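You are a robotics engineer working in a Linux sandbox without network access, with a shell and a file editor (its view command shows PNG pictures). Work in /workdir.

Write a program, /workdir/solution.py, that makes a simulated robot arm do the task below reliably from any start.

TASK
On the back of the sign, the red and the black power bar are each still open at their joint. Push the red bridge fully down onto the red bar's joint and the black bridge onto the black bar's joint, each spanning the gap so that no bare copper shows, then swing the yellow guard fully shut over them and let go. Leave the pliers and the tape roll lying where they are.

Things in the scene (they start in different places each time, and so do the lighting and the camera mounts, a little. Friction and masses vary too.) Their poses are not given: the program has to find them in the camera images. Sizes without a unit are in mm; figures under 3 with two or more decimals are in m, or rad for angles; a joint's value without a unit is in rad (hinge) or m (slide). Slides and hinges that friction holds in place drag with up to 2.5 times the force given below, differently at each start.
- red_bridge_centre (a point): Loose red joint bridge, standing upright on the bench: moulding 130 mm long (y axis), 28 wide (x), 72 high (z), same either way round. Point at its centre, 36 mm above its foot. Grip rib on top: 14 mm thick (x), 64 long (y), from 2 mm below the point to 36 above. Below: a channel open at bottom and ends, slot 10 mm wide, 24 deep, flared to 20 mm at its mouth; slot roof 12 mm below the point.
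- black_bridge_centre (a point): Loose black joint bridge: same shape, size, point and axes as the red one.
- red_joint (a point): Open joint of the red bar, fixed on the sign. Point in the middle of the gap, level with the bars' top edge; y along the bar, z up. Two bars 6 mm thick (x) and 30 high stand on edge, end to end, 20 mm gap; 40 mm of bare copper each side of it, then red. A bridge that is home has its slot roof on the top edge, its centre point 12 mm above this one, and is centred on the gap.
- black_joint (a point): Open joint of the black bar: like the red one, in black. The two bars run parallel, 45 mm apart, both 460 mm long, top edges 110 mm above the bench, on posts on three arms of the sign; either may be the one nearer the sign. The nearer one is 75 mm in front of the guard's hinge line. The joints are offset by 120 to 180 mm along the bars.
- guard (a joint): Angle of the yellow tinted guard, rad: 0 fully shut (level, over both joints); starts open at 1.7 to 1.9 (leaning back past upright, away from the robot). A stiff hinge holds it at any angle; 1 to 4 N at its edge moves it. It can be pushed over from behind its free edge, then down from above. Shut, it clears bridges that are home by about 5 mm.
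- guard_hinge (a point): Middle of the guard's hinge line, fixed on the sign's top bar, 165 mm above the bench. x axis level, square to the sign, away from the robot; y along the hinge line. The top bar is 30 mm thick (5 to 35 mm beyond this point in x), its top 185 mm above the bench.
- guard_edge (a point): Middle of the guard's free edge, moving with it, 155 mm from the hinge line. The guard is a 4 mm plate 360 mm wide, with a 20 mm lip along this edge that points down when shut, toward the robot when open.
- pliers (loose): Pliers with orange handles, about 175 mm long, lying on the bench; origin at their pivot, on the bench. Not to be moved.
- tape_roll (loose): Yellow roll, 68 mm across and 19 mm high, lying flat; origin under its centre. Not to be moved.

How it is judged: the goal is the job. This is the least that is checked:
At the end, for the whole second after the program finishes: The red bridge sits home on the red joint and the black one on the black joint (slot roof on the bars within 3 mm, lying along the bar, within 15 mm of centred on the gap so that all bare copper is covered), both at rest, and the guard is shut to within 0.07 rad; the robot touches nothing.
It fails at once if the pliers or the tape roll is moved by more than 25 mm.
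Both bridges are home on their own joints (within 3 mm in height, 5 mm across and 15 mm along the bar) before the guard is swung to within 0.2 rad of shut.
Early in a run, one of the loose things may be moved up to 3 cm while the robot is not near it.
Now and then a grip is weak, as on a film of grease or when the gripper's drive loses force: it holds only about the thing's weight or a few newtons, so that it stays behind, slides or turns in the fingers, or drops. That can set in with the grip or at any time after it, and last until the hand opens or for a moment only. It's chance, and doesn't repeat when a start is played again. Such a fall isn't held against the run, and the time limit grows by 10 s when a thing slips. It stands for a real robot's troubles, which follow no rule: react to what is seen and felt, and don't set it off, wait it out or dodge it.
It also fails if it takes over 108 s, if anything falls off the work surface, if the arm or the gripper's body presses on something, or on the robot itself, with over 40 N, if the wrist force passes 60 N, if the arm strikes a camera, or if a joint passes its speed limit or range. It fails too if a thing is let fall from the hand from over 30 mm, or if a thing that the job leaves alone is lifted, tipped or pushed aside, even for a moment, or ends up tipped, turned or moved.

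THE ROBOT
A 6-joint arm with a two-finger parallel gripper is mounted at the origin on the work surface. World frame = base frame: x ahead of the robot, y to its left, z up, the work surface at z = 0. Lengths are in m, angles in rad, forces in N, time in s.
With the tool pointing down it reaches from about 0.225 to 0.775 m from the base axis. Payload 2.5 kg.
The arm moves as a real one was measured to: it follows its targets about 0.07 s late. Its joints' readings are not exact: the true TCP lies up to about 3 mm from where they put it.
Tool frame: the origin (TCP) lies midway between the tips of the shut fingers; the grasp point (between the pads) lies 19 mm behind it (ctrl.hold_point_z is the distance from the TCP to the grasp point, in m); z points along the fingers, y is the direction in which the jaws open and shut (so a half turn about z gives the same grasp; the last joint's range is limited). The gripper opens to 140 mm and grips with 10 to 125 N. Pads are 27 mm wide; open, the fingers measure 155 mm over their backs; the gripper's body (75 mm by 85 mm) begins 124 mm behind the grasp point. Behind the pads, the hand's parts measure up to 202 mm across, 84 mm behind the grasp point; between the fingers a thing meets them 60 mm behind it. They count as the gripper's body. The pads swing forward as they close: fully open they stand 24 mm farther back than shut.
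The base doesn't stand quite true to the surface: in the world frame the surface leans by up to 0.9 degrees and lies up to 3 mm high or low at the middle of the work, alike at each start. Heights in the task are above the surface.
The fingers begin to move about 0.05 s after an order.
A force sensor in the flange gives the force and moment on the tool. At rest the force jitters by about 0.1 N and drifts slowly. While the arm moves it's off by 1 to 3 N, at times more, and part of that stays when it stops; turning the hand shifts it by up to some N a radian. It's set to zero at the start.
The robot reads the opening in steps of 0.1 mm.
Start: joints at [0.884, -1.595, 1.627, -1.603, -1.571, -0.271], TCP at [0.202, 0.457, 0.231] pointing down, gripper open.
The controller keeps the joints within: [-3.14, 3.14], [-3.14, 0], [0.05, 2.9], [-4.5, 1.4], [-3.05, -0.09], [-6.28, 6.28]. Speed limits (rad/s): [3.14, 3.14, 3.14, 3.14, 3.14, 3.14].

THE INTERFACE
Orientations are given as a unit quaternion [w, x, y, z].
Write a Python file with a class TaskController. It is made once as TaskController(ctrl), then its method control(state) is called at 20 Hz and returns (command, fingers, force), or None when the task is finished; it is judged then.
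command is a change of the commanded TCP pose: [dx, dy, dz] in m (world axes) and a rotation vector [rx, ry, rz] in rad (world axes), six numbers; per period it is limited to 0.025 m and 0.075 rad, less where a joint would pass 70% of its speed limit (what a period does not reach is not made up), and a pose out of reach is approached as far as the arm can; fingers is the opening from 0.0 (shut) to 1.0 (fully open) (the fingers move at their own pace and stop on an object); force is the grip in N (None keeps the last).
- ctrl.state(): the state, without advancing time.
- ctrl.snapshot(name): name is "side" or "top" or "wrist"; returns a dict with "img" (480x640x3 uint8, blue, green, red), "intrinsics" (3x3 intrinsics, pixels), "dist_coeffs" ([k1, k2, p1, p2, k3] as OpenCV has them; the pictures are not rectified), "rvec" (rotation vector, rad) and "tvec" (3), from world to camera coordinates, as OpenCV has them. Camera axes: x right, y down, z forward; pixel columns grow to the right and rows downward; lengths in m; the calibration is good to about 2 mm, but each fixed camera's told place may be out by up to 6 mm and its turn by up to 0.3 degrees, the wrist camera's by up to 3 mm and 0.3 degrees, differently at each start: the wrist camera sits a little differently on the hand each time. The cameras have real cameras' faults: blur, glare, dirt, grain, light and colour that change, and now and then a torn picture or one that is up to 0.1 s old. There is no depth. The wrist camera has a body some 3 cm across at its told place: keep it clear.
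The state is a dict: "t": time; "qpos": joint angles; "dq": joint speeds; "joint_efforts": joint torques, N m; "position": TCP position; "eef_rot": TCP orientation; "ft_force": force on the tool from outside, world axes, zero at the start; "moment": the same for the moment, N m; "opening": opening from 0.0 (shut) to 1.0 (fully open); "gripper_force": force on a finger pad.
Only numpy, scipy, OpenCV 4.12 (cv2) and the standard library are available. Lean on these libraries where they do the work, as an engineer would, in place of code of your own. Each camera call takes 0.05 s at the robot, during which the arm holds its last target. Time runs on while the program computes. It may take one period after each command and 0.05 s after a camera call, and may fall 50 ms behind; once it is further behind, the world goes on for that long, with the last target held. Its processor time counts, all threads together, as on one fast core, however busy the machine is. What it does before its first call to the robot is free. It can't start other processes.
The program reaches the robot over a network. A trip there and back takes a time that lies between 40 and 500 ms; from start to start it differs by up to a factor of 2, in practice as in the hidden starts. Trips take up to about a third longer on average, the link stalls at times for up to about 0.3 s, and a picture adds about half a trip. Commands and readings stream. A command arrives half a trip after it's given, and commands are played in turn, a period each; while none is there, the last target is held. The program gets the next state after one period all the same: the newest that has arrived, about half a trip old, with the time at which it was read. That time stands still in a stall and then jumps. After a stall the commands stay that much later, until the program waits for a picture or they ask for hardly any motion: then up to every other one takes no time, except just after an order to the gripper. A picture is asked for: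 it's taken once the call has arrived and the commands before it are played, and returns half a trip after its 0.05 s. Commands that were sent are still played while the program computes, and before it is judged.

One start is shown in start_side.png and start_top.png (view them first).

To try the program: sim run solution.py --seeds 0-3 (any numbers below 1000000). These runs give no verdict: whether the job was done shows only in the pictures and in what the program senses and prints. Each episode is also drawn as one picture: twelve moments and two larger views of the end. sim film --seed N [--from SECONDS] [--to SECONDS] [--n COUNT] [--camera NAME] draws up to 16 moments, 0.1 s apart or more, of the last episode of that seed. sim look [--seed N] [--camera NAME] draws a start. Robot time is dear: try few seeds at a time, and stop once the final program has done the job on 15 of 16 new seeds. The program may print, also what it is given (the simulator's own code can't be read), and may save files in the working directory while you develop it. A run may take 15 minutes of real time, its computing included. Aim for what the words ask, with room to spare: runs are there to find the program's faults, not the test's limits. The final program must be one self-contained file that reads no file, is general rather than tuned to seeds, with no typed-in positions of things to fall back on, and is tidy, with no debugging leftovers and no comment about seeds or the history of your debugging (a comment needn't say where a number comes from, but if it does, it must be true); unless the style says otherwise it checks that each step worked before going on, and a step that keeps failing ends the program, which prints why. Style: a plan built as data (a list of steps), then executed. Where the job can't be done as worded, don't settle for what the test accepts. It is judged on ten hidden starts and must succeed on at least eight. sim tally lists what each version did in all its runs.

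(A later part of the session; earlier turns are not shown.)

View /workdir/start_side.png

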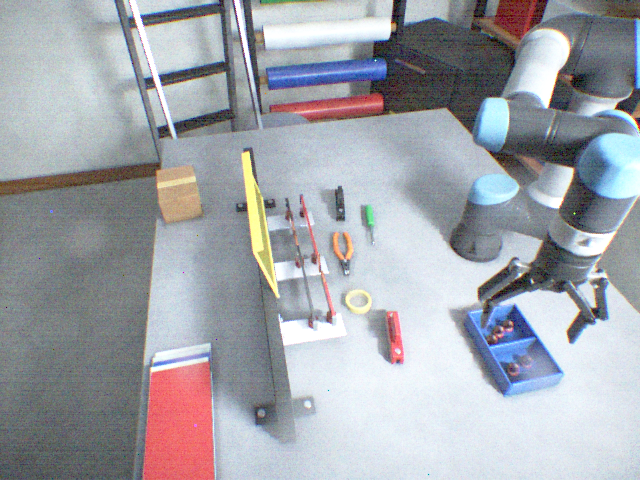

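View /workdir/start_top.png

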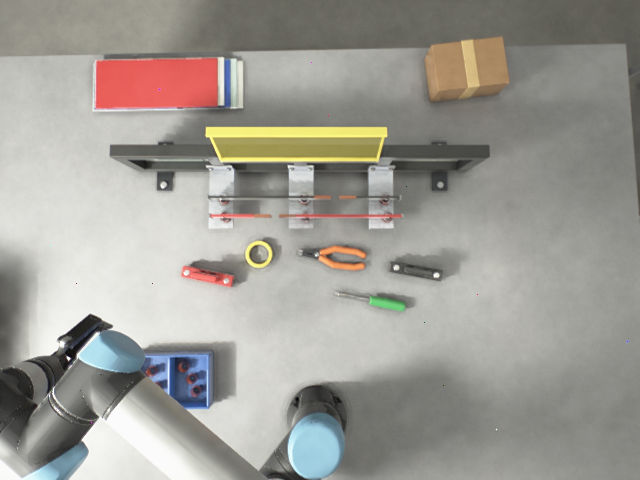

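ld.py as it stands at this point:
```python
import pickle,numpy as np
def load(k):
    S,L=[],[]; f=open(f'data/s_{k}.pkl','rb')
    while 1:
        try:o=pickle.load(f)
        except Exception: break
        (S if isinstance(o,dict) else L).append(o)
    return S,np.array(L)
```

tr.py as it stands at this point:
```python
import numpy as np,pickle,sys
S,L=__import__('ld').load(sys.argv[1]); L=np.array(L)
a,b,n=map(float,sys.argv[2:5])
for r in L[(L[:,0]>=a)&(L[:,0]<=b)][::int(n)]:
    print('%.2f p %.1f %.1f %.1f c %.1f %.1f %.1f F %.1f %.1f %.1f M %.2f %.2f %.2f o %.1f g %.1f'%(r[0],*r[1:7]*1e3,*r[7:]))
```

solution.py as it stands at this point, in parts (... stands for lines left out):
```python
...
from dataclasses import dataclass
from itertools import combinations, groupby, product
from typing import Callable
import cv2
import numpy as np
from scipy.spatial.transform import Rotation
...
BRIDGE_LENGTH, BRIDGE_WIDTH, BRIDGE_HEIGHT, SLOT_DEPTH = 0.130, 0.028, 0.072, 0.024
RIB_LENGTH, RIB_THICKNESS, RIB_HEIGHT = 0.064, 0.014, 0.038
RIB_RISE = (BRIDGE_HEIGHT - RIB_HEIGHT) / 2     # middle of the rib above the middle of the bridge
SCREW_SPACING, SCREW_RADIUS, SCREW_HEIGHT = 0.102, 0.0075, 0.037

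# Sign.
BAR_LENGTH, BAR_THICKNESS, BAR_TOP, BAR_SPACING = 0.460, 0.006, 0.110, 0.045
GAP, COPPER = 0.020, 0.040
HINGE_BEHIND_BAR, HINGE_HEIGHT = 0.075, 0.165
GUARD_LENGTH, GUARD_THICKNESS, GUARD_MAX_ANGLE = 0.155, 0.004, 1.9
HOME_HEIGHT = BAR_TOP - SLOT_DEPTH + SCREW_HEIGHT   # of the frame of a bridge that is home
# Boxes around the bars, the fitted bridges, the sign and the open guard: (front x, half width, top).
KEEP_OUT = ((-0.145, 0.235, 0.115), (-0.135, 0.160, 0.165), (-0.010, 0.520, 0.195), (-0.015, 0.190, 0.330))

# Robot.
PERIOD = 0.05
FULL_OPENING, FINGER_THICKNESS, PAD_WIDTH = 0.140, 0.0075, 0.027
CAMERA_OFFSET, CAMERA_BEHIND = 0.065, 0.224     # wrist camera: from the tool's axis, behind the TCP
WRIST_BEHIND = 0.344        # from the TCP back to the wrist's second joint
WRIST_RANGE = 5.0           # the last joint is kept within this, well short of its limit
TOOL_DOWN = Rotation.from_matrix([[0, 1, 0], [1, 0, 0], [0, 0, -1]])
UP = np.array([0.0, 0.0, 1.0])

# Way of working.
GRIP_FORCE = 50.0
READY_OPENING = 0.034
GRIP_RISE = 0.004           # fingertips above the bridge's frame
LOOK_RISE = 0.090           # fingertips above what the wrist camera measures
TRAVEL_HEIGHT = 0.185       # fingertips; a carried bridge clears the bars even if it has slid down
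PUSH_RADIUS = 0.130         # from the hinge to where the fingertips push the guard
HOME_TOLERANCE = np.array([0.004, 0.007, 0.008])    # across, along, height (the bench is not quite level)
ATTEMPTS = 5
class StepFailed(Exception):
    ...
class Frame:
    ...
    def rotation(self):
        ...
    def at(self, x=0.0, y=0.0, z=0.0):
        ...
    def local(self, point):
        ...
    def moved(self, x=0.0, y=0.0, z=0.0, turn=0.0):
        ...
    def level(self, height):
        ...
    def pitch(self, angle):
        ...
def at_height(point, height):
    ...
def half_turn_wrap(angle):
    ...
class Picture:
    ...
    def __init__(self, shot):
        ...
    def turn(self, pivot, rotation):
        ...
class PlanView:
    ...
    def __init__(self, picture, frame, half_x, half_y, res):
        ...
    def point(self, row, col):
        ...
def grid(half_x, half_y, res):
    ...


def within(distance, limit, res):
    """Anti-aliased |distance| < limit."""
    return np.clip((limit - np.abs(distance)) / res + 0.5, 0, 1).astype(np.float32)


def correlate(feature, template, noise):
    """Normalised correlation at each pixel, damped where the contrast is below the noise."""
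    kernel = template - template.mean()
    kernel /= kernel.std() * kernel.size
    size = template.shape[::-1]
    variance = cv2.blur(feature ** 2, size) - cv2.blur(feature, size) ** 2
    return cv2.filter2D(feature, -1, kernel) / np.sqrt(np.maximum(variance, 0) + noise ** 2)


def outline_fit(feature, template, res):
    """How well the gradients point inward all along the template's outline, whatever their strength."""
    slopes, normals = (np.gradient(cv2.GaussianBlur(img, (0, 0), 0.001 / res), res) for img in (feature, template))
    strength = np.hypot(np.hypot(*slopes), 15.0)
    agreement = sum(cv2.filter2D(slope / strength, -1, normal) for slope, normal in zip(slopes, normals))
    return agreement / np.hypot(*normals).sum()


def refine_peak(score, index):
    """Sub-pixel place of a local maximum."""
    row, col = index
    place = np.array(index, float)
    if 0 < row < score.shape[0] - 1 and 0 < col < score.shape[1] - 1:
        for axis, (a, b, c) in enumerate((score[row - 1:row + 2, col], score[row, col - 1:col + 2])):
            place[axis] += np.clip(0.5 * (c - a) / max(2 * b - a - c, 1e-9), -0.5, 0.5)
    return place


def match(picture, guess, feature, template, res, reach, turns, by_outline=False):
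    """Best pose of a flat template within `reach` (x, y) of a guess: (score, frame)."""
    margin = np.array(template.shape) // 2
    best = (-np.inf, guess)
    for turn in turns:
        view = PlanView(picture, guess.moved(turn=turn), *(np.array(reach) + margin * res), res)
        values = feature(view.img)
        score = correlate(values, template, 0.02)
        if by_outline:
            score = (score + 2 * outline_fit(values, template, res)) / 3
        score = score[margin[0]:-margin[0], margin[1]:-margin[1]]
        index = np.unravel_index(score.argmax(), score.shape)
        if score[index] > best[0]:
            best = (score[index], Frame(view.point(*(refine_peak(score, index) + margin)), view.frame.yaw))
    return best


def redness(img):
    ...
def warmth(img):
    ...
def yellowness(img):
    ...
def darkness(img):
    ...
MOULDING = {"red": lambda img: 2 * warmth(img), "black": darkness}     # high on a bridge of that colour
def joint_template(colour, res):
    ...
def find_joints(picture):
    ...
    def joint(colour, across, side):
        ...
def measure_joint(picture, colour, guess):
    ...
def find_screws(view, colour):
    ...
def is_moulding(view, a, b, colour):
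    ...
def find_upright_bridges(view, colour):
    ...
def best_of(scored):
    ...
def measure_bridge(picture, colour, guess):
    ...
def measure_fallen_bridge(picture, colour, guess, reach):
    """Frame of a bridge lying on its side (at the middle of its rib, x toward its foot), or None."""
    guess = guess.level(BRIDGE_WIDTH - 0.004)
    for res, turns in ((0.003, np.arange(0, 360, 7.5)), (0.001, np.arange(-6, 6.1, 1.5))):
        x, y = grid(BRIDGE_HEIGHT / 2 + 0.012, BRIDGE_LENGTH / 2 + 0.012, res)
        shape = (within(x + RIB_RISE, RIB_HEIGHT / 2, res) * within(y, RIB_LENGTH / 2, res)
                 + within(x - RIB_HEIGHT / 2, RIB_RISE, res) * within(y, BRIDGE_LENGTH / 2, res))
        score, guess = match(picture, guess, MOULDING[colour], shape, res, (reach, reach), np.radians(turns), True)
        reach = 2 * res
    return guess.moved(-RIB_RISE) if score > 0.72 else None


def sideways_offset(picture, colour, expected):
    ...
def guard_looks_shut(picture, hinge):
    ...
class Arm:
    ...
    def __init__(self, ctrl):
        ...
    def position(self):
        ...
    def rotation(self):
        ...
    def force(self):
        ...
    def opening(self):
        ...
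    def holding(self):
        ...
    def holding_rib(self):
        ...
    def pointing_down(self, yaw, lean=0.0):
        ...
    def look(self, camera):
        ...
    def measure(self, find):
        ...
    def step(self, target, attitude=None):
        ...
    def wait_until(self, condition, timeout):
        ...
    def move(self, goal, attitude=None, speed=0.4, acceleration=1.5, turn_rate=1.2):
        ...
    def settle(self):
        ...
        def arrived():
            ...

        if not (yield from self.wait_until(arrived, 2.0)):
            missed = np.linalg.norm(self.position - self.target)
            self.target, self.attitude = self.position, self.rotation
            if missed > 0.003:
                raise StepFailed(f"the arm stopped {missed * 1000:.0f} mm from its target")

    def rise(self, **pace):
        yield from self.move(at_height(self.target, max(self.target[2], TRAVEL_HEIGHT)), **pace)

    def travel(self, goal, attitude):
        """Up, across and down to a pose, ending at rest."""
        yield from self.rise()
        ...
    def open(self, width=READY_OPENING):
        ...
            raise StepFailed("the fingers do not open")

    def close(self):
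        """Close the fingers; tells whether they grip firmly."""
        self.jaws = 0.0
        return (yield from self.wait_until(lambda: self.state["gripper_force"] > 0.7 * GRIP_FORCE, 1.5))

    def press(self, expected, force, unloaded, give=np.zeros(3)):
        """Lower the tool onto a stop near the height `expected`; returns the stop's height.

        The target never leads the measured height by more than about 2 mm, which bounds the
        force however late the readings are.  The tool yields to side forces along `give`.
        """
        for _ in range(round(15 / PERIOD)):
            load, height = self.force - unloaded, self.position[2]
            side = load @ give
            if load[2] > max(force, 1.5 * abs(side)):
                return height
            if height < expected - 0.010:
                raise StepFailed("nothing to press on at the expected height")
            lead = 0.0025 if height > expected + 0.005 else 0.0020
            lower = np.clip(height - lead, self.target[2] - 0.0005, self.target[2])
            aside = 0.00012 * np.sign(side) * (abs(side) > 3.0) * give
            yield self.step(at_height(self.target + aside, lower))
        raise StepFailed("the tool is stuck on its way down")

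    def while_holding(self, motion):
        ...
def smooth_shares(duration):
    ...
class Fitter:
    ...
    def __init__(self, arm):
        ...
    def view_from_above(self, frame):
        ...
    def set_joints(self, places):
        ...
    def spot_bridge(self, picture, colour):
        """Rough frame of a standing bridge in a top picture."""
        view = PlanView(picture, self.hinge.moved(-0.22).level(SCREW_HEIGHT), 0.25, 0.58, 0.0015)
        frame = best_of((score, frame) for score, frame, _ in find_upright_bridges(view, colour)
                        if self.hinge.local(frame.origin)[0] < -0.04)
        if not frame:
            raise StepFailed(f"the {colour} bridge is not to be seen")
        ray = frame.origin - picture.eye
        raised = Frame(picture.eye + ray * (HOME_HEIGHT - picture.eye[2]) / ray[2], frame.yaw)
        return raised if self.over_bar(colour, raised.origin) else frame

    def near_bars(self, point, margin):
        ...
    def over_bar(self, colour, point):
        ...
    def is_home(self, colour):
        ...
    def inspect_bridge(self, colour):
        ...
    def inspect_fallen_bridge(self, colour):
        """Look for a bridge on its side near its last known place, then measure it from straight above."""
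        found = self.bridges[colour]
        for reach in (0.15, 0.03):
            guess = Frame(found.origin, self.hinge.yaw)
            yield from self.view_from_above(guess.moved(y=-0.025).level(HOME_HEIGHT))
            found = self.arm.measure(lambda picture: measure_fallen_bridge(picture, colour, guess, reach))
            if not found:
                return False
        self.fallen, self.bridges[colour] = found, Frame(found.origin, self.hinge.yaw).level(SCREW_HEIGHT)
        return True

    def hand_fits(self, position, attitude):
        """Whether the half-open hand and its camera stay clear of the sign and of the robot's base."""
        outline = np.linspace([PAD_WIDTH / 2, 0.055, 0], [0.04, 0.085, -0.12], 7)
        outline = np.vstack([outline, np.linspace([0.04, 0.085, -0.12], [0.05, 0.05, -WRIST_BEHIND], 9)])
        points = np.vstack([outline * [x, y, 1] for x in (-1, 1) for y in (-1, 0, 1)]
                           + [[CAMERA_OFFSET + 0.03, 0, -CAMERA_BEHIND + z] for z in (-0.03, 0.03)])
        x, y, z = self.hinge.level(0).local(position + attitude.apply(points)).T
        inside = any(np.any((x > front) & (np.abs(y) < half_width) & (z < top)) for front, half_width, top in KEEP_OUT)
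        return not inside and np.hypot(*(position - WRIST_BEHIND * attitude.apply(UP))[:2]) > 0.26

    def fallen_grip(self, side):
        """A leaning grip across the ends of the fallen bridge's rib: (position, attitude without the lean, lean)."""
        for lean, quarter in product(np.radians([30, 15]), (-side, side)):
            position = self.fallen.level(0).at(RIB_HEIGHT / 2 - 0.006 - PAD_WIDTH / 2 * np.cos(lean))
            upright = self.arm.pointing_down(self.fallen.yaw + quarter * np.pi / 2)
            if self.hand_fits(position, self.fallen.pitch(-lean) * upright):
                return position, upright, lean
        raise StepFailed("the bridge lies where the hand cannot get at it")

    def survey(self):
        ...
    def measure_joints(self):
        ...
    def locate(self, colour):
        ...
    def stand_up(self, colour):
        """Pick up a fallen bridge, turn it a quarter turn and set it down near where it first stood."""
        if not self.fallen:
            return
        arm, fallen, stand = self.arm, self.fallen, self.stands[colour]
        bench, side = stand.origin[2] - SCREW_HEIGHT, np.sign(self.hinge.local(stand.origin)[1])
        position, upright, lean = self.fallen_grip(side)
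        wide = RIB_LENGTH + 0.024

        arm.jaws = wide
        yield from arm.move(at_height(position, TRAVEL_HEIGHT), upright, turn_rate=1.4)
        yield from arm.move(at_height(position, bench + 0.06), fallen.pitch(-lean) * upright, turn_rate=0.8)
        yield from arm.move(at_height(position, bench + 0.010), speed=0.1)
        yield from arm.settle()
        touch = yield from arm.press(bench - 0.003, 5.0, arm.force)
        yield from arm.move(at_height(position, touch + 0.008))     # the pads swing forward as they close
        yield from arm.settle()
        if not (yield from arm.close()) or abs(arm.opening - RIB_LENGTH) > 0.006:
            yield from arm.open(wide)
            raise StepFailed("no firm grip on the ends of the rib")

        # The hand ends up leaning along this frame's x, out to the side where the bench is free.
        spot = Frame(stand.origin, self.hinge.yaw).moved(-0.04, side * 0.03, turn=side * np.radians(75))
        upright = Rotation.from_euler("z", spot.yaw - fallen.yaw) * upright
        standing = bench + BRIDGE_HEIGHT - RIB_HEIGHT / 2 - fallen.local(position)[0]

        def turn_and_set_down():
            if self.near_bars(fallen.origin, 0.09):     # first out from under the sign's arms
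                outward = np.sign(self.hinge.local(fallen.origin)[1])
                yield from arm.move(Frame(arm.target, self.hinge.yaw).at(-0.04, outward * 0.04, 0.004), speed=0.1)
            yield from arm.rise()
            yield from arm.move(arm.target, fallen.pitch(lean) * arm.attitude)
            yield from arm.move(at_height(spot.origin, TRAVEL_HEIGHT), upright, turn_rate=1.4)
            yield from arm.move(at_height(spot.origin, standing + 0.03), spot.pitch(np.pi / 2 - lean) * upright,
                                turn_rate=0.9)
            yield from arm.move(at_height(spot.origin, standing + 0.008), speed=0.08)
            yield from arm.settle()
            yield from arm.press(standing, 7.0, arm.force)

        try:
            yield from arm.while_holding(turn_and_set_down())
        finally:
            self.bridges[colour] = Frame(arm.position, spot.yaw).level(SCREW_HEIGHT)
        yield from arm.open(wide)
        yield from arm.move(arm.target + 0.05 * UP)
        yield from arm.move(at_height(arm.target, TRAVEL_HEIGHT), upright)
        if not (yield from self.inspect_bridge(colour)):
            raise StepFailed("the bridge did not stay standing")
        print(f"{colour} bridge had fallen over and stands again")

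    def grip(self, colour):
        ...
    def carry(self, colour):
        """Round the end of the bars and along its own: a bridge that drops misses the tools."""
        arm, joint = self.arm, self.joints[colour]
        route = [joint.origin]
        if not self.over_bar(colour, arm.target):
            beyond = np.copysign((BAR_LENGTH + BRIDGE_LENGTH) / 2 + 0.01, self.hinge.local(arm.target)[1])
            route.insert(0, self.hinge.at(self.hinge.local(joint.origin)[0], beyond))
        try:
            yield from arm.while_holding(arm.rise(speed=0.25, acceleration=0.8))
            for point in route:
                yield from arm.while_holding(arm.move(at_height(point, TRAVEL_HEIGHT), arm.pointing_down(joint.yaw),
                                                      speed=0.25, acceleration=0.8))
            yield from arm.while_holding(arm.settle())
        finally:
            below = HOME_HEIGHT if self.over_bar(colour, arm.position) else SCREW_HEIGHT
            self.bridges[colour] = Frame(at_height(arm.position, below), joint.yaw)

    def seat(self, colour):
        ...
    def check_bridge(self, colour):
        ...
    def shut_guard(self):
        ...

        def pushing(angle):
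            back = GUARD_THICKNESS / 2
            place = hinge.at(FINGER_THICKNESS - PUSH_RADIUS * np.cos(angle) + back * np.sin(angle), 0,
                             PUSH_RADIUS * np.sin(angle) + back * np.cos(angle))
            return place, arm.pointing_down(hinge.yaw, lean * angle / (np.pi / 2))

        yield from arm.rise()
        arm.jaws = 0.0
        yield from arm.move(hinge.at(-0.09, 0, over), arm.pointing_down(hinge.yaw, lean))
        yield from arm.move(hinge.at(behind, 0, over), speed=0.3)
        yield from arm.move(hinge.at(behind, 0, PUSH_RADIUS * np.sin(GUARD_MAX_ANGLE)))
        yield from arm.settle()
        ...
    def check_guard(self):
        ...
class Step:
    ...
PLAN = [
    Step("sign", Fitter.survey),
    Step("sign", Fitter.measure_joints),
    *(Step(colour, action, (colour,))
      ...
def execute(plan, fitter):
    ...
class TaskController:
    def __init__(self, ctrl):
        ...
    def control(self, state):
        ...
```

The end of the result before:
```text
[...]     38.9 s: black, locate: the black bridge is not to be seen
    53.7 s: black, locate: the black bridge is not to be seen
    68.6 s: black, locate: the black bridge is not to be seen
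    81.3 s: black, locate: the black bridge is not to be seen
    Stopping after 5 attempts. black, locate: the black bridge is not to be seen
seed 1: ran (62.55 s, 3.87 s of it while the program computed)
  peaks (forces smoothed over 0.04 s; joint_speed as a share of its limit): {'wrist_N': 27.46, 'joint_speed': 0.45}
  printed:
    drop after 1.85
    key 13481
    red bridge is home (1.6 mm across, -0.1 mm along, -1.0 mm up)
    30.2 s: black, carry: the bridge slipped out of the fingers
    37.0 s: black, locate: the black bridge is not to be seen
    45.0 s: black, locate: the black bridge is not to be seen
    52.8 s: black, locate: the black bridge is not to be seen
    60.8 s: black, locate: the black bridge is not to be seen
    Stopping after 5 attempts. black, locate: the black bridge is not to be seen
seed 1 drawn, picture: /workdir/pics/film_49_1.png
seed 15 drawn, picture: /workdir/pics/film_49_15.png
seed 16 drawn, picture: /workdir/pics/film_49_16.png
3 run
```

```bash
cd /workdir; for k in 8666 11207 8478 20474 13481; do cp data/s_$k.pkl data/s_b$k.pkl; done; python3 - <<'E'
import ld,numpy as np,subprocess
a=[]
for k in (11207,8478,20474,13481):
    S,L=ld.load(k); print(k,[(i,d['name'][0],round(d['st']['t'])) for i,d in enumerate(S)][7:32])
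    if k!=11207:
        t=[i for i,d in enumerate(S) if d['name']=='top'][1]; a.append(f'{k}:16,{t-1},{t}')
subprocess.run(['python3','show.py','11207:7,11,13',*a])
S,L=ld.load(8666); f=np.linalg.norm(L[:,7:10],axis=1); t=L[f.argmax(),0]; print(t)
subprocess.run(['python3','tr.py','8666',str(t-1.2),str(t+1.5),'2'])
E
```

View /workdir/m.png

```bash
cd /workdir; sim film --seed 12 --from 20 --to 40 --n 12 --camera side; python3 tr.py 8666 28 36 5
```

```text
23.79 p 310.3 230.7 4.6 c 310.3 230.7 2.1 F 0.5 2.0 -0.1 M -0.21 0.52 -0.03 o 87.9 g 0.0
23.88 p 310.3 230.7 3.9 c 310.3 230.7 1.7 F 0.2 2.3 -0.3 M -0.22 0.51 -0.03 o 87.9 g 0.0
23.99 p 310.3 230.7 2.9 c 310.3 230.7 0.9 F 0.3 2.2 -0.6 M -0.21 0.50 -0.03 o 87.9 g 0.0
24.08 p 310.3 230.7 2.0 c 310.3 230.7 0.0 F 0.3 2.2 -0.7 M -0.22 0.51 -0.01 o 87.9 g 0.0
24.18 p 310.3 230.7 1.6 c 310.3 230.7 -0.4 F 0.5 2.3 -0.2 M -0.22 0.50 -0.02 o 87.9 g 0.0
24.28 p 310.3 230.7 0.8 c 310.3 230.7 -1.2 F -0.1 2.5 -0.1 M -0.20 0.49 -0.00 o 87.9 g 0.0
24.38 p 310.3 230.7 0.0 c 310.3 230.7 -2.0 F 0.4 2.0 -0.1 M -0.19 0.51 -0.03 o 87.9 g 0.0
24.48 p 310.3 230.7 -0.5 c 310.3 230.7 -2.5 F 0.0 1.8 0.6 M -0.17 0.49 -0.01 o 87.9 g 0.0
24.58 p 310.3 230.7 -1.4 c 310.3 230.7 -3.4 F 0.7 2.2 0.5 M -0.19 0.50 -0.02 o 87.9 g 0.0
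24.69 p 310.3 230.7 -2.0 c 310.3 230.7 -4.0 F 0.6 1.9 1.1 M -0.17 0.50 -0.01 o 87.9 g 0.0
24.79 p 310.4 230.8 -2.6 c 310.3 230.7 -2.8 F -2.0 1.7 7.0 M -0.14 0.88 0.06 o 88.1 g 2.8
24.89 p 310.6 230.9 -3.1 c 310.3 230.7 3.8 F -14.7 -3.8 28.2 M -1.13 3.53 0.07 o 88.1 g 13.8
24.98 p 310.8 231.0 -3.3 c 310.3 230.7 5.4 F -26.3 -7.9 47.5 M -2.10 5.93 -0.06 o 88.1 g 23.6
25.09 p 310.2 230.7 -1.1 c 310.3 230.7 5.4 F -0.9 2.0 -0.4 M -0.22 0.51 0.00 o 88.1 g 0.0
25.19 p 310.4 230.8 4.3 c 310.3 230.7 5.4 F -0.5 2.3 -0.1 M -0.18 0.41 0.01 o 87.9 g 0.0
25.29 p 310.5 230.8 5.5 c 310.3 230.7 5.4 F -0.7 1.5 -0.8 M -0.20 0.45 0.01 o 87.9 g 0.0
25.38 p 310.4 230.7 5.4 c 310.3 230.7 5.4 F -0.9 1.7 -1.1 M -0.22 0.46 0.03 o 87.9 g 0.0
25.49 p 310.3 230.7 5.4 c 310.3 230.7 5.4 F -0.9 1.4 -1.2 M -0.21 0.45 0.02 o 87.9 g 0.0
25.59 p 310.3 230.7 5.4 c 310.3 230.7 5.4 F -0.7 1.5 -1.1 M -0.21 0.43 0.02 o 69.9 g 0.0
25.69 p 310.8 230.8 5.8 c 310.3 230.7 12.2 F -0.6 2.0 3.4 M -0.14 -0.03 0.01 o 61.5 g 51.3
25.78 p 310.8 230.8 5.8 c 310.3 230.7 30.5 F -0.9 1.7 3.7 M -0.14 -0.01 0.02 o 61.5 g 51.3
25.89 p 310.2 230.7 6.4 c 310.3 230.7 56.7 F -1.1 2.4 -3.9 M -0.27 0.69 0.01 o 61.5 g 50.9
25.98 p 309.7 230.5 14.1 c 310.3 230.7 87.3 F -0.1 2.2 -3.1 M -0.24 0.69 0.01 o 61.5 g 50.9
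26.09 p 310.0 230.6 35.2 c 310.3 230.7 118.7 F 0.8 2.7 -3.9 M -0.26 0.70 0.00 o 61.5 g 50.9
26.19 p 310.2 230.7 62.5 c 310.3 230.7 147.5 F 1.1 1.2 -1.9 M -0.21 0.65 0.00 o 61.5 g 50.9
26.29 p 310.4 230.8 93.4 c 310.3 230.7 170.2 F 0.3 3.5 -1.2 M -0.26 0.65 -0.00 o 61.5 g 50.9
26.38 p 310.5 230.8 119.5 c 310.3 230.7 183.2 F -1.5 2.6 -1.8 M -0.19 0.60 0.01 o 61.5 g 50.9
11207 [(7, 'w', 13), (8, 'w', 13), (9, 'w', 15), (10, 'w', 16), (11, 'w', 17), (12, 'w', 18), (13, 'w', 19), (14, 'w', 20), (15, 'w', 21), (16, 'w', 22), (17, 'w', 24), (18, 'w', 25), (19, 'w', 26), (20, 'w', 27), (21, 'w', 27), (22, 'w', 28), (23, 'w', 29), (24, 'w', 30), (25, 'w', 32), (26, 'w', 32), (27, 'w', 34), (28, 'w', 34), (29, 'w', 35), (30, 'w', 35), (31, 'w', 37)]
8478 [(7, 'w', 15), (8, 'w', 21), (9, 'w', 21), (10, 'w', 24), (11, 'w', 24), (12, 'w', 30), (13, 'w', 31), (14, 'w', 33), (15, 'w', 33), (16, 'w', 35), (17, 'w', 35), (18, 't', 39), (19, 'w', 43), (20, 'w', 43), (21, 'w', 44), (22, 'w', 45), (23, 'w', 46), (24, 'w', 46), (25, 'w', 47), (26, 'w', 47), (27, 'w', 48), (28, 'w', 49), (29, 't', 53), (30, 'w', 57), (31, 'w', 57)]
20474 [(7, 'w', 14), (8, 'w', 20), (9, 'w', 20), (10, 'w', 23), (11, 'w', 23), (12, 'w', 29), (13, 'w', 29), (14, 'w', 31), (15, 'w', 31), (16, 'w', 32), (17, 'w', 33), (18, 'w', 33), (19, 'w', 35), (20, 'w', 35), (21, 't', 39), (22, 'w', 44), (23, 'w', 44), (24, 'w', 46), (25, 'w', 46), (26, 'w', 48), (27, 'w', 48), (28, 'w', 50), (29, 'w', 50), (30, 't', 54), (31, 'w', 58)]
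13481 [(7, 'w', 16), (8, 'w', 23), (9, 'w', 23), (10, 'w', 25), (11, 'w', 26), (12, 'w', 32), (13, 'w', 32), (14, 'w', 33), (15, 'w', 33), (16, 'w', 34), (17, 'w', 35), (18, 't', 37), (19, 'w', 39), (20, 'w', 40), (21, 'w', 41), (22, 'w', 41), (23, 'w', 42), (24, 'w', 43), (25, 't', 45), (26, 'w', 47), (27, 'w', 48), (28, 'w', 49), (29, 'w', 49), (30, 'w', 50), (31, 'w', 51)]
24.9833
```

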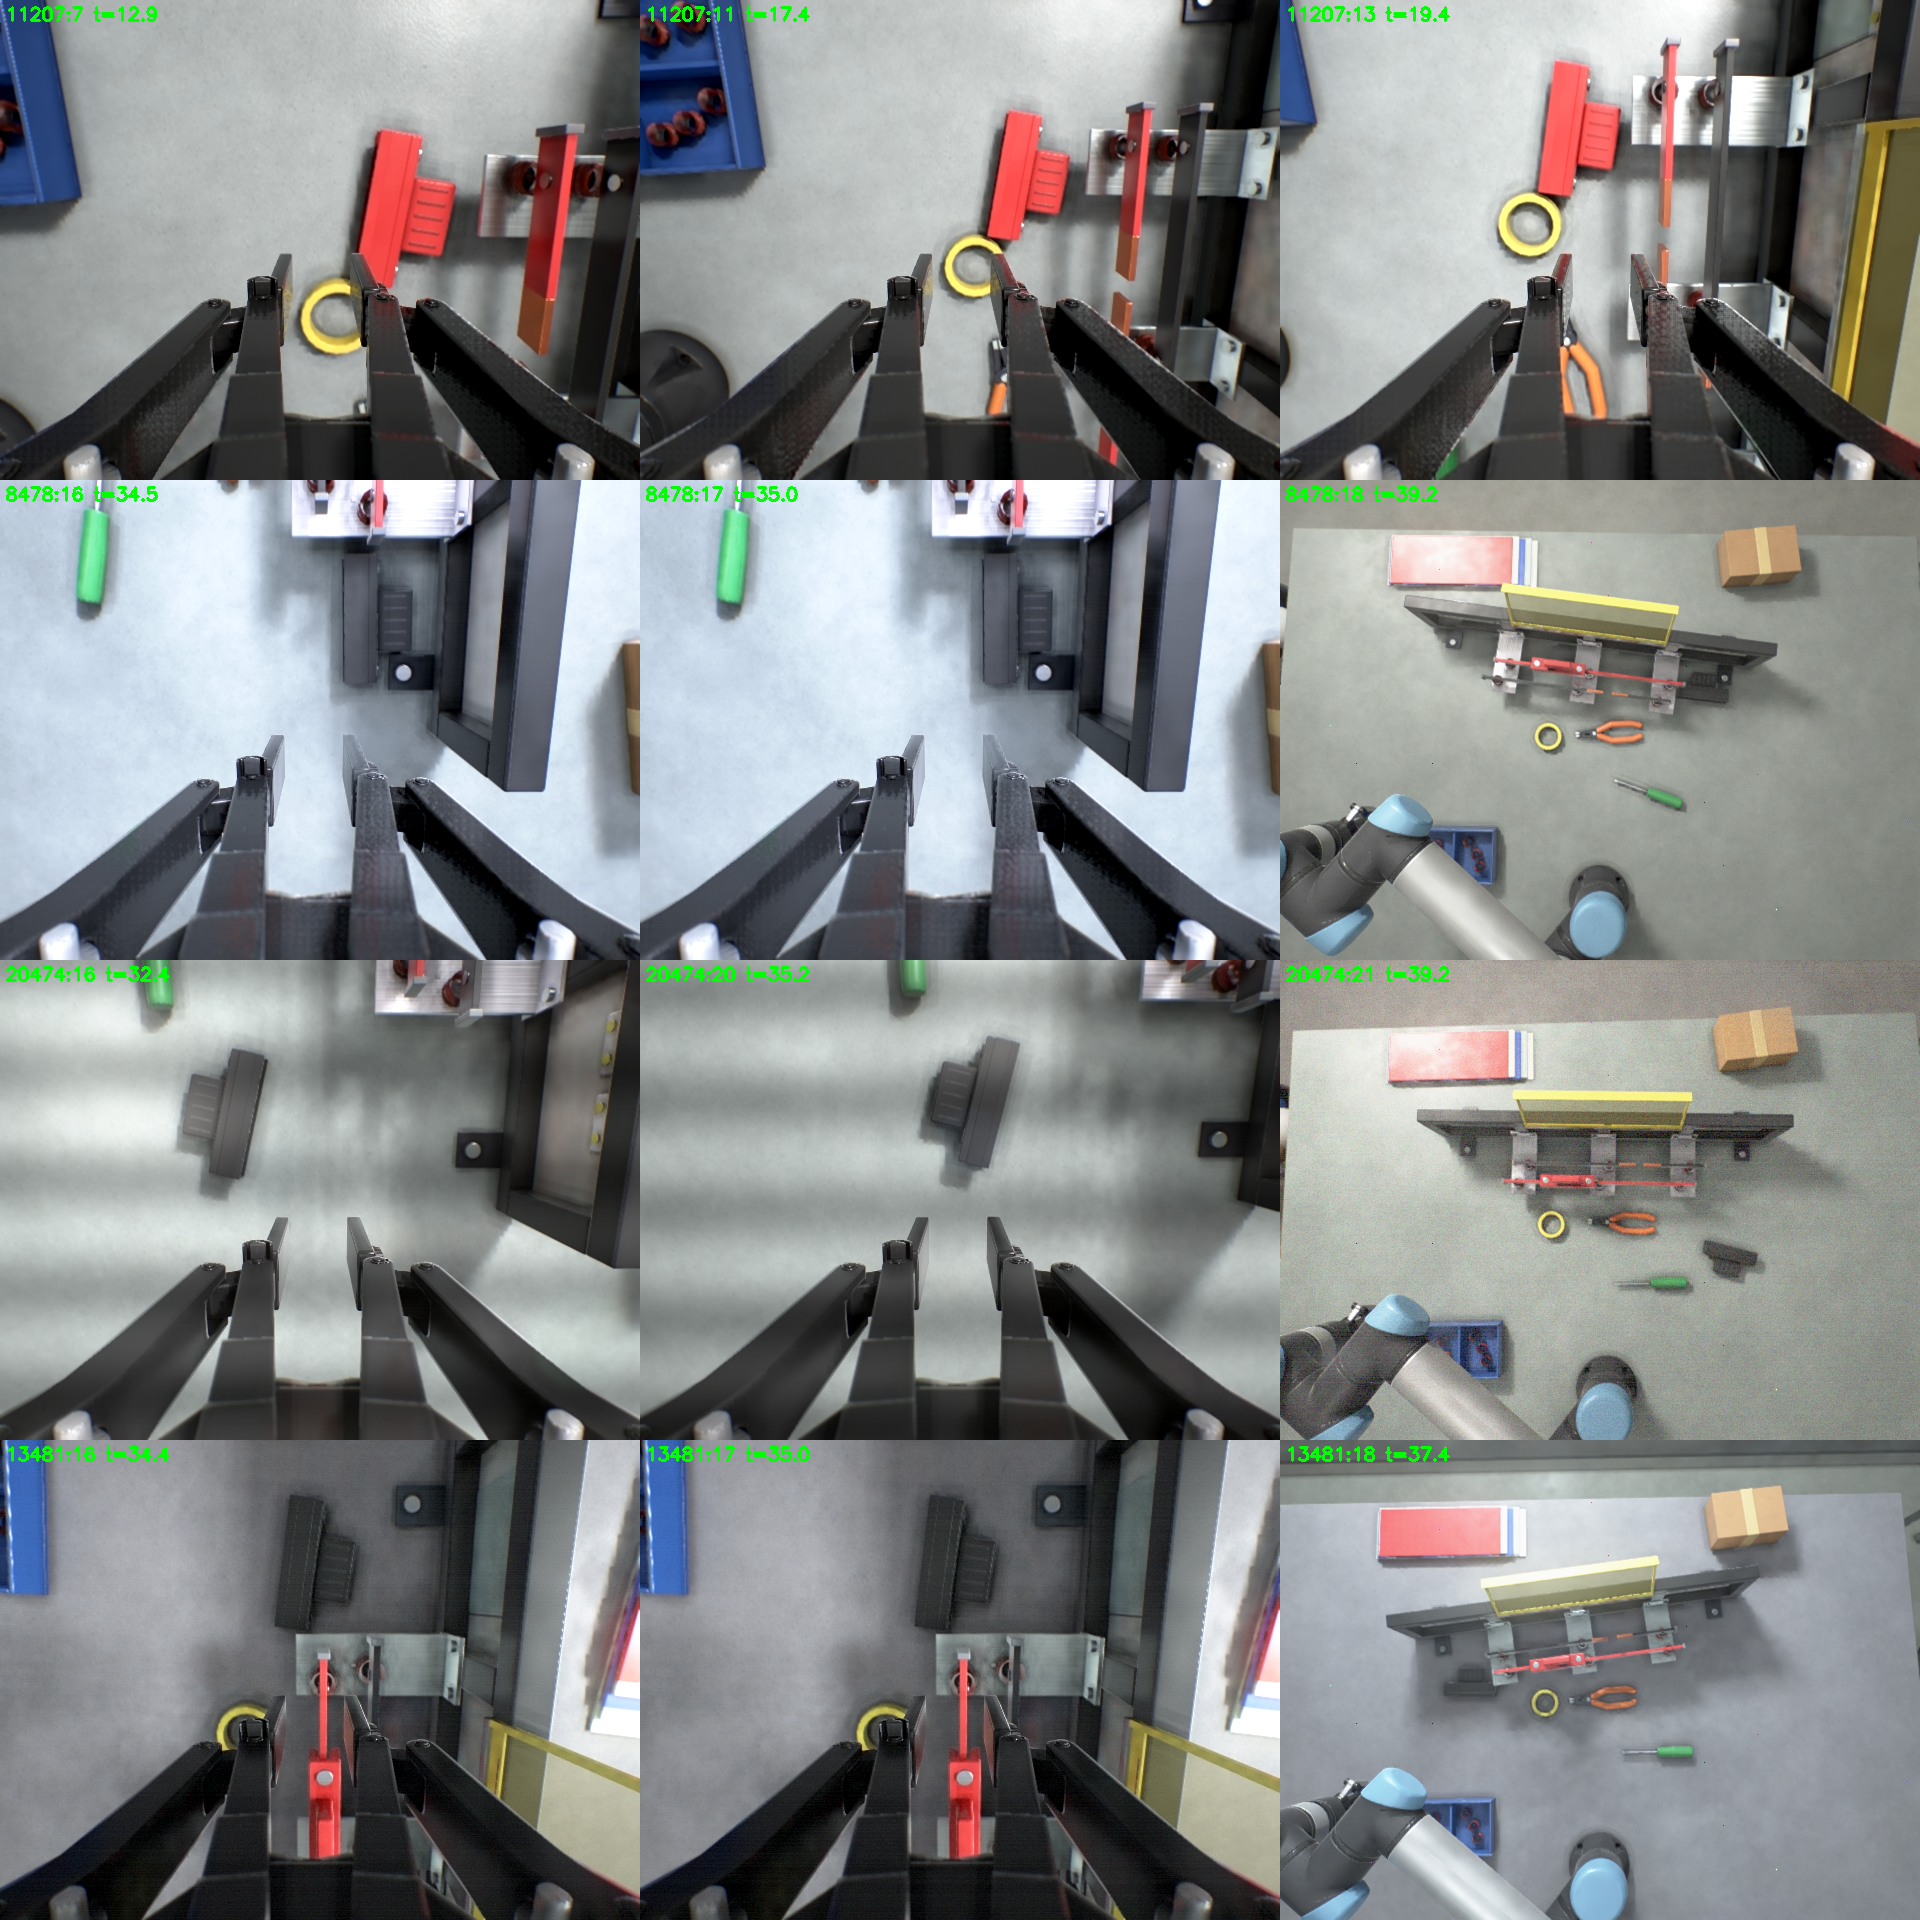

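```text
picture: /workdir/pics/part_0_12.png
28.02 p 346.1 315.6 184.9 c 349.2 323.0 184.4 F -1.3 -0.3 -1.0 M 0.08 -0.05 0.06 o 61.5 g 50.8
28.29 p 349.1 322.9 184.7 c 349.2 323.0 178.2 F -1.2 -0.5 -0.3 M -0.04 -0.02 0.01 o 61.5 g 50.8
28.53 p 349.1 322.9 180.3 c 349.2 323.0 166.8 F -1.4 -0.3 -0.1 M 0.08 -0.03 0.01 o 61.5 g 50.8
28.79 p 349.1 322.9 169.6 c 349.2 323.0 151.8 F -0.5 0.1 0.2 M 0.39 -0.16 0.02 o 61.5 g 50.8
29.02 p 349.2 323.0 156.8 c 349.2 323.0 135.1 F -0.7 -0.2 0.8 M 0.80 -0.28 0.03 o 61.5 g 50.9
29.08 p 349.2 323.0 152.6 c 349.2 323.0 118.3 F -1.0 0.6 0.4 M 0.93 -0.30 0.04 o 61.5 g 50.9
29.54 p 349.3 322.9 135.6 c 349.2 323.0 103.4 F -0.8 -0.4 1.7 M 1.21 -0.42 0.03 o 61.5 g 50.9
29.78 p 349.2 323.1 118.6 c 349.2 323.0 91.9 F -0.3 -0.2 0.7 M 1.77 -0.60 0.03 o 61.5 g 50.9
30.03 p 349.2 323.1 103.4 c 349.2 323.0 85.7 F 0.2 1.2 -0.1 M 2.06 -0.68 0.03 o 61.5 g 50.9
30.29 p 349.2 323.1 91.5 c 349.2 323.0 79.4 F -1.1 -0.2 -0.3 M 2.21 -0.74 0.06 o 61.5 g 50.9
30.54 p 349.2 323.1 85.4 c 349.2 323.0 63.9 F -1.4 0.1 0.3 M 2.30 -0.77 0.06 o 61.5 g 50.9
30.79 p 349.3 323.1 78.9 c 349.2 323.0 63.1 F -1.5 0.7 1.2 M 2.20 -0.72 0.06 o 61.5 g 50.9
31.04 p 349.2 323.0 63.9 c 349.2 323.0 63.1 F -0.3 -0.2 0.2 M 2.34 -0.76 0.01 o 61.5 g 50.9
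31.29 p 349.2 323.1 62.8 c 349.2 323.0 60.6 F -0.6 0.4 0.9 M 2.21 -0.73 0.02 o 61.5 g 50.9
31.54 p 349.2 323.1 60.7 c 349.2 323.0 59.0 F -1.2 0.4 0.7 M 2.25 -0.74 0.06 o 61.5 g 50.9
31.79 p 349.2 323.1 59.1 c 349.2 323.0 57.1 F -0.9 -0.3 0.6 M 2.25 -0.74 0.07 o 61.5 g 50.9
32.04 p 349.2 323.1 57.2 c 349.2 323.0 55.2 F -0.5 -0.0 1.9 M 2.30 -0.70 0.04 o 61.5 g 50.9
32.29 p 349.2 323.1 55.3 c 349.2 323.0 53.3 F -0.9 0.3 1.4 M 2.29 -0.72 0.04 o 61.5 g 50.9
32.54 p 349.2 323.1 53.4 c 349.2 323.0 51.4 F -0.2 0.7 1.0 M 2.12 -0.73 0.00 o 61.5 g 50.9
32.78 p 349.1 322.9 52.8 c 349.2 323.0 51.2 F -0.6 2.0 13.9 M -1.81 0.14 -0.14 o 61.5 g 51.3
33.03 p 349.1 322.8 52.7 c 349.2 323.0 51.2 F -1.6 -2.2 10.2 M -0.39 -0.04 -0.12 o 63.8 g 7.9
33.27 p 349.2 323.0 51.2 c 349.2 323.0 72.1 F -0.6 0.0 1.5 M 1.82 -0.60 0.03 o 87.9 g 0.0
33.54 p 349.1 322.9 59.3 c 349.2 323.0 101.2 F 0.0 0.2 -0.5 M 1.89 -0.67 -0.00 o 87.9 g 0.0
33.79 p 349.3 323.1 95.7 c 349.2 323.0 106.4 F 0.2 -0.9 2.8 M 1.67 -0.54 0.01 o 87.9 g 0.0
34.04 p 349.2 323.0 103.1 c 349.2 323.0 119.6 F -0.6 -0.1 0.5 M 1.93 -0.64 0.04 o 87.9 g 0.0
34.27 p 349.2 323.1 113.0 c 349.2 323.0 137.4 F 0.0 0.2 0.8 M 1.73 -0.61 0.04 o 87.9 g 0.0
34.53 p 349.2 323.1 130.1 c 349.2 323.0 156.2 F -1.3 0.9 0.2 M 1.40 -0.53 0.05 o 87.9 g 0.0
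34.78 p 349.2 323.1 149.1 c 349.2 323.0 172.6 F 0.6 -0.5 0.6 M 1.00 -0.36 0.03 o 87.9 g 0.0
35.04 p 349.2 323.0 167.5 c 349.2 323.0 183.0 F -1.4 0.3 0.5 M 0.46 -0.20 0.03 o 87.9 g 0.0
35.29 p 349.2 322.9 180.4 c 349.7 322.9 185.0 F -2.5 -0.9 -0.0 M 0.05 -0.10 0.03 o 87.9 g 0.0
35.54 p 349.3 322.9 185.2 c 354.2 321.2 185.0 F -0.6 0.8 0.2 M -0.07 0.02 -0.02 o 83.9 g 0.0
35.79 p 352.1 322.0 185.0 c 362.4 318.2 185.0 F -0.7 0.2 0.3 M -0.00 0.00 0.01 o 34.0 g 0.0
```

```bash
cd /workdir; cat > t7.py <<'E'
import ld,glob,time,sys
from solution import *
np.set_printoptions(precision=3,suppress=True,linewidth=200)
def edges(img,res,eps):
    gx,gy=np.gradient(cv2.GaussianBlur(img,(0,0),SIG),res); n=gx*gx+gy*gy+eps**2
    return (gx*gx-gy*gy)/n, 2*gx*gy/n
def score(v,T,res):
    a=edges(v,res,EPS); b=edges(T,res,.2/res)
    e=sum(cv2.filter2D(x,-1,y) for x,y in zip(a,b))/np.hypot(*b).sum()
    return e,outline_fit(v,T,res),correlate(v,T,.02)
def find(P,c,W):
    g=Frame(at_height(P.eye,.024)); reach=.13
    for res,turns in ((.002,np.arange(0,360,5)),(.001,np.arange(-4,4.1,1))):
        x,y=grid(.048,.077,res)
        T=within(x+RIB_RISE,RIB_HEIGHT/2,res)*within(y,.032,res)+within(x-.019,RIB_RISE,res)*within(y,.065,res)
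        m=np.array(T.shape)//2; best=(-9,)
        for t in np.radians(turns):
            V=PlanView(P,g.moved(turn=t),*(reach+m*res),res); s3=np.array(score(MOULDING[c](V.img),T,res))[:,m[0]:-m[0],m[1]:-m[1]]
            s=np.tensordot(W,s3,1); i=np.unravel_index(s.argmax(),s.shape)
            if s[i]>best[0]: best=(s[i],Frame(V.point(*(m+i)),V.frame.yaw),s3[:,i[0],i[1]])
        g=best[1]; reach=.006
    return best
SIG=.8;EPS=8
for W in ((1,0,0),(.5,.3,.2)):
  print(W)
  for k,ix,c in (('b8478',(12,14,16),'black'),('b20474',(12,16,19,20),'black'),('b13481',(12,14,16),'black'),('b11207',(11,13),'red'),('b11207',(7,11,13),'black'),(551,(1,5,10,13),'black'),(551,(1,5),'red')):
    S=ld.load(k)[0]
    for i in ix:
        b=find(Picture(S[i]),c,np.array(W)); print(k,i,c,'%.2f'%b[0],b[1].origin[:2],round(np.degrees(b[1].yaw)),b[2])
E
python3 t7.py; python3 - <<'E'
import ld,glob,numpy as np
for f in glob.glob('data/s_[0-9]*'):
    L=ld.load(f[7:-4])[1]; w=(L[:,13]>7)&(L[:,13]<14.5)&(L[:,14]<40); r=w[:-2]&w[1:-1]&w[2:]
    if r.any(): print(f,L[:-2][r,0].round(1))
E
```

```text
(1, 0, 0)
b8478 12 black 0.65 [ 0.528 -0.266] 174 [0.651 0.252 0.145]
b8478 14 black 0.67 [ 0.527 -0.265] 173 [0.669 0.144 0.06 ]
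b8478 16 black 0.62 [ 0.527 -0.27 ] 175 [0.623 0.421 0.172]
b20474 12 black 0.73 [ 0.309 -0.322] 343 [0.728 0.671 0.828]
b20474 16 black 0.66 [ 0.307 -0.323] 344 [0.663 0.488 0.741]
b20474 19 black 0.69 [ 0.306 -0.321] 346 [0.695 0.444 0.721]
b20474 20 black 0.69 [ 0.306 -0.321] 346 [0.691 0.439 0.716]
b13481 12 black 0.64 [0.457 0.319] 181 [0.643 0.553 0.699]
b13481 14 black 0.61 [0.457 0.319] 180 [0.607 0.466 0.689]
b13481 16 black 0.62 [0.457 0.318] 181 [0.621 0.458 0.684]
b11207 11 red 0.95 [0.46 0.23] 169 [0.954 0.984 0.964]
b11207 13 red 0.97 [0.458 0.228] 169 [0.967 0.984 0.969]
b11207 7 black 0.60 [0.456 0.231] 172 [ 0.6   -0.005  0.052]
b11207 11 black 0.71 [0.456 0.231] 172 [ 0.709 -0.066  0.067]
b11207 13 black 0.75 [0.457 0.228] 169 [ 0.749 -0.395  0.134]
551 1 black 0.45 [ 0.61 -0.06] 178 [ 0.452  0.114 -0.113]
551 5 black 0.44 [ 0.411 -0.331] 181 [0.445 0.246 0.149]
551 10 black 0.44 [0.405 0.306] 168 [0.436 0.529 0.471]
551 13 black 0.54 [ 0.532 -0.042] 178 [0.539 0.538 0.359]
551 1 red 0.44 [0.611 0.04 ] 174 [ 0.437 -0.027 -0.09 ]
551 5 red 0.50 [ 0.415 -0.331] 181 [0.497 0.56  0.6  ]
(0.5, 0.3, 0.2)
b8478 12 black 0.47 [ 0.591 -0.31 ] 354 [0.342 0.619 0.571]
b8478 14 black 0.46 [ 0.526 -0.215] 84 [0.414 0.538 0.435]
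b8478 16 black 0.50 [ 0.581 -0.311] 355 [0.406 0.55  0.636]
b20474 12 black 0.73 [ 0.309 -0.322] 343 [0.728 0.671 0.828]
b20474 16 black 0.66 [ 0.308 -0.324] 344 [0.652 0.61  0.759]
b20474 19 black 0.66 [ 0.304 -0.321] 346 [0.681 0.554 0.748]
b20474 20 black 0.65 [ 0.304 -0.321] 346 [0.675 0.545 0.743]
b13481 12 black 0.64 [0.456 0.319] 181 [0.616 0.651 0.689]
b13481 14 black 0.61 [0.455 0.318] 180 [0.566 0.636 0.673]
b13481 16 black 0.61 [0.456 0.318] 180 [0.593 0.579 0.676]
b11207 11 red 0.96 [0.46 0.23] 169 [0.954 0.984 0.964]
b11207 13 red 0.97 [0.458 0.228] 169 [0.967 0.984 0.969]
b11207 7 black 0.44 [0.45  0.229] 165 [0.452 0.521 0.312]
b11207 11 black 0.44 [0.452 0.228] 166 [0.493 0.418 0.342]
b11207 13 black 0.48 [0.476 0.219] 266 [0.401 0.596 0.497]
551 1 black 0.44 [ 0.633 -0.061] 2 [0.413 0.447 0.514]
551 5 black 0.41 [ 0.288 -0.223] 169 [0.308 0.474 0.569]
551 10 black 0.50 [0.367 0.313] 348 [0.413 0.578 0.588]
551 13 black 0.53 [ 0.532 -0.025] 178 [0.477 0.674 0.427]
551 1 red 0.36 [0.544 0.012] -2 [0.333 0.435 0.336]
551 5 red 0.54 [ 0.415 -0.331] 181 [0.497 0.56  0.6  ]
data/s_11177.pkl [28.1 28.2 28.2 28.3 28.3 28.4 33.6 33.6 33.7 33.7 33.8 33.8 33.9]
```

```bash
cd /workdir; python3 - <<'E'
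s=open('solution.py').read()
def rep(a,b):
    global s
    assert a in s,a
    s=s.replace(a,b)
rep("def correlate(feature, template, noise):","def correlate(feature, template, noise=0.02):")
rep('''def refine_peak''','''def edge_alignment(feature, template):
    """How well the edges run along the template's outline, whichever side is the brighter."""
    def doubled_directions(img, noise):
        gx, gy = np.gradient(cv2.GaussianBlur(img, (0, 0), 0.8))
        return np.array([gx * gx - gy * gy, 2 * gx * gy]) / (gx * gx + gy * gy + noise ** 2)

    seen, wanted = doubled_directions(feature, 0.008), doubled_directions(template, 0.2)
    return sum(cv2.filter2D(a, -1, b) for a, b in zip(seen, wanted)) / np.hypot(*wanted).sum()


def refine_peak''')
rep("turns, by_outline=False):","turns, compare=correlate):")
rep('''        values = feature(view.img)
        score = correlate(values, template, 0.02)
        if by_outline:
            score = (score + 2 * outline_fit(values, template, res)) / 3
        score = score[margin[0]''','''        score = compare(feature(view.img), template)[margin[0]''')
rep("((0.003, np.arange(0, 360, 7.5)), (0.001, np.arange(-6, 6.1, 1.5)))","((0.002, np.arange(0, 360, 5)), (0.001, np.arange(-4, 5)))")
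rep('''shape, res, (reach, reach), np.radians(turns), True)
        reach = 2 * res''','''shape, res, (reach, reach),
                             np.radians(turns), edge_alignment)
        reach = 3 * res''')
rep("if score > 0.72 else None","if score > 0.56 else None")
a=s.index("        found = self.bridges[colour]\n        for reach"); b=s.index("    def hand_fits")
s=s[:a]+'''        def above(frame):
            return Frame(frame.origin, self.hinge.yaw).moved(y=-0.025).level(HOME_HEIGHT)

        yield from self.view_from_above(above(self.bridges[colour]))
        rough = measure_fallen_bridge(self.arm.look("wrist"), colour, self.bridges[colour], 0.15)
        if rough:
            yield from self.view_from_above(above(rough))
            self.fallen = self.arm.measure(lambda picture: measure_fallen_bridge(picture, colour, rough, 0.03))
        return self.fallen is not None

'''+s[b:]
rep('''        outline = np.linspace([PAD_WIDTH / 2, 0.055, 0], [0.04, 0.085, -0.12], 7)
        outline = np.vstack([outline, np.linspace([0.04, 0.085, -0.12], [0.05, 0.05, -WRIST_BEHIND], 9)])
''','''        outline = np.linspace(HAND_OUTLINE[:-1], HAND_OUTLINE[1:], 8).reshape(-1, 3)
''')
rep('''TOOL_DOWN =''','''# Half sizes of the half-open hand and the wrist along the tool's x and y, at several z.
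HAND_OUTLINE = ((0.014, 0.054, 0.0), (0.021, 0.078, -0.100), (0.021, 0.078, -0.135), (0.040, 0.078, -0.143),
                (0.042, 0.045, -0.244), (0.055, 0.055, -WRIST_BEHIND))
TOOL_DOWN =''')
a=s.index("# Boxes around"); b=s.index("\n# Robot.")
s=s[:a]+'''KEEP_OUT = (                    # boxes about the hinge: front x, half width, top above the bench
    (-0.150, 0.230, 0.060),     # the sign's arms
    (-0.135, 0.235, 0.115),     # the bars
    (-0.137, 0.160, 0.163),     # fitted bridges
    (-0.003, 0.520, 0.190),     # the sign
    (-0.010, 0.190, 0.330),     # the open guard
)
'''+s[b:]
rep("np.radians([30, 15])","np.radians([30, 15, 8, 0])")
rep('''        yield from arm.move(at_height(position, bench + 0.010), speed=0.1)
        yield from arm.settle()
        touch = yield from arm.press(bench - 0.003, 5.0, arm.force)
''','''        touch = bench + PAD_WIDTH / 2 * np.sin(lean) - 0.008 * np.cos(lean)     # half-open pads stand back
        yield from arm.move(at_height(position, touch + 0.007), speed=0.1)
        yield from arm.settle()
        touch = yield from arm.press(touch, 4.0, arm.force, lead=0.0012)
''')
rep('''        yield from arm.move(at_height(position, bench + 0.06), fallen.pitch(-lean) * upright, turn_rate=0.8)
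''','''        yield from arm.move(at_height(position, bench + 0.04), fallen.pitch(-lean) * upright, speed=0.2)
''')
rep("unloaded, give=np.zeros(3)):","unloaded, give=np.zeros(3), lead=0.002):")
rep("by more than about 2 mm, which","by much more than `lead`, which")
rep('''            lead = 0.0025 if height > expected + 0.005 else 0.0020
            lower = np.clip(height - lead,''','''            ahead = 1.25 * lead if height > expected + 0.005 else lead
            lower = np.clip(height - ahead,''')
rep('''spot.pitch(np.pi / 2 - lean) * upright,
                                turn_rate=0.9)''','''spot.pitch(tilt) * upright, turn_rate=0.9)''')
rep('''
        def turn_and_set_down''','''        tilt = min(np.pi / 2 - lean, np.radians(75))    # keeps the wrist off the bench; the bridge rocks upright

        def turn_and_set_down''')
rep("standing + 0.008), speed","standing + 0.012), speed")
rep("arm.rise(speed=0.25, acceleration=0.8)","arm.rise()")
rep('''arm.pointing_down(joint.yaw),
                                                      speed=0.25, acceleration=0.8))''','''arm.pointing_down(joint.yaw)))''')
rep("def rise(self, **pace):","def rise(self):"); rep(", **pace)",")")
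rep('''                        if self.hinge.local(frame.origin)[0] < -0.04)''','''                        if self.hinge.local(frame.origin)[0] < -0.04 and np.hypot(*frame.origin[:2]) > MIN_REACH)''')
rep("[:2]) > 0.26","[:2]) > MIN_REACH")
rep("WRIST_RANGE = 5.0","MIN_REACH = 0.26            # from the base's axis\nWRIST_RANGE = 5.0")
open('solution.py','w').write(s)
E
python3 - <<'E'
import ld,glob,pickle,types,time
from solution import *
np.set_printoptions(precision=3,suppress=True)
for k,i,c in (('b8478',16,'black'),('b20474',20,'black'),('b13481',16,'black'),('b11207',13,'red'),('lie11207',9,'red'),('lie8478',9,'red')):
    S=ld.load(k)[0]; A=Arm(types.SimpleNamespace(state=lambda:S[0]['st'])); F=Fitter(A); F.set_joints(find_joints(Picture(S[0])))
    P=Picture(S[i]); t=time.time(); F.fallen=measure_fallen_bridge(P,c,Frame(P.eye),.15); l=F.hinge.local(F.fallen.origin)
    try: r=np.degrees(F.fallen_grip(np.sign(l[1]))[2])
    except StepFailed as e: r=e
    print(k,l,r,time.time()-t)
for d in [d for f in glob.glob('data/s_*') for d in ld.load(f[7:-4])[0][:1]]+[d for f in glob.glob('data/p2_*') for d in pickle.load(open(f,'rb'))]:
    P=Picture(d); F.set_joints(find_joints(P)); V=PlanView(P, F.hinge.moved(-0.22).level(SCREW_HEIGHT), 0.25, 0.58, 0.0015)
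    o=[(round(float(s),2),F.hinge.local(f.origin)[:2]) for s,f,_ in find_upright_bridges(V,'black') if F.hinge.local(f.origin)[0]<-.04]
    if len(o)!=1: print(o)
E
(cat solution.py log.py; echo "LO,HI,T0=0.8,1.4,21"; cat inj.py) > dev_drop.py; sim run dev_drop.py --seeds 16,1 | grep -v drawn;  (cat solution.py log.py; echo "LO,HI,T0=2.1,2.8,0"; cat inj.py) > dev_drop.py; sim run dev_drop.py --seeds 17,18| grep -v drawn
```

```text
b8478 [-0.046 -0.317 -0.141] 0.0 0.3639059066772461
b20474 [-0.313 -0.317 -0.141] 29.999999999999996 0.3588531017303467
b13481 [-0.106  0.29  -0.141] the bridge lies where the hand cannot get at it 0.3816711902618408
b11207 [-0.183  0.158 -0.141] 0.0 0.3487083911895752
lie11207 [-0.178  0.25  -0.141] the bridge lies where the hand cannot get at it 0.32789158821105957
lie8478 [-0.42   0.183 -0.141] 29.999999999999996 0.32802844047546387
[(0.84, array([-0.049,  0.297])), (0.92, array([-0.227,  0.309]))]
seed 16: ran (75.1 s, 2.06 s of it while the program computed)
  peaks (forces smoothed over 0.04 s; joint_speed as a share of its limit): {'wrist_N': 30.93, 'joint_speed': 0.46}
  printed:
    drop after 1.2
    key 20474
    red bridge is home (1.6 mm across, -0.5 mm along, 0.5 mm up)
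    25.7 s: black, carry: the bridge slipped out of the fingers
    black bridge had fallen over and stands again
    black bridge is home (1.3 mm across, -0.3 mm along, 0.9 mm up)
    guard is on its stop (0.0 mm from level)
    Both bridges are home and the guard is shut.
seed 1: ran (74.27 s, 5.08 s of it while the program computed)
  peaks (forces smoothed over 0.04 s; joint_speed as a share of its limit): {'wrist_N': 25.24, 'joint_speed': 0.52}
  printed:
    drop after 1.05
    key 13481
    red bridge is home (1.6 mm across, -0.0 mm along, -1.0 mm up)
    28.0 s: black, carry: the bridge slipped out of the fingers
    38.6 s: black, locate: the black bridge is not to be seen
    49.9 s: black, locate: the black bridge is not to be seen
    61.2 s: black, locate: the black bridge is not to be seen
    72.6 s: black, locate: the black bridge is not to be seen
    Stopping after 5 attempts. black, locate: the black bridge is not to be seen
2 run
seed 17: ran (53.94 s, 0.91 s of it while the program computed)
  peaks (forces smoothed over 0.04 s; joint_speed as a share of its limit): {'wrist_N': 31.77, 'joint_speed': 0.4}
  printed:
    drop after 2.5
    key 12136
    13.4 s: red, carry: the bridge slipped out of the fingers
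    red bridge is home (-1.1 mm across, 0.0 mm along, -0.2 mm up)
    black bridge is home (1.1 mm across, -0.1 mm along, 1.3 mm up)
    guard is on its stop (-0.1 mm from level)
    Both bridges are home and the guard is shut.
seed 18: ran (44.26 s, 2.97 s of it while the program computed)
  peaks (forces smoothed over 0.04 s; joint_speed as a share of its limit): {'wrist_N': 4.61, 'joint_speed': 0.39}
  printed:
    drop after 2.25
    key 4509
    12.9 s: red, carry: the bridge slipped out of the fingers
    19.1 s: red, locate: the red bridge is not to be seen
    26.9 s: red, locate: the red bridge is not to be seen
    34.8 s: red, locate: the red bridge is not to be seen
    42.6 s: red, locate: the red bridge is not to be seen
    Stopping after 5 attempts. red, locate: the red bridge is not to be seen
2 run
```

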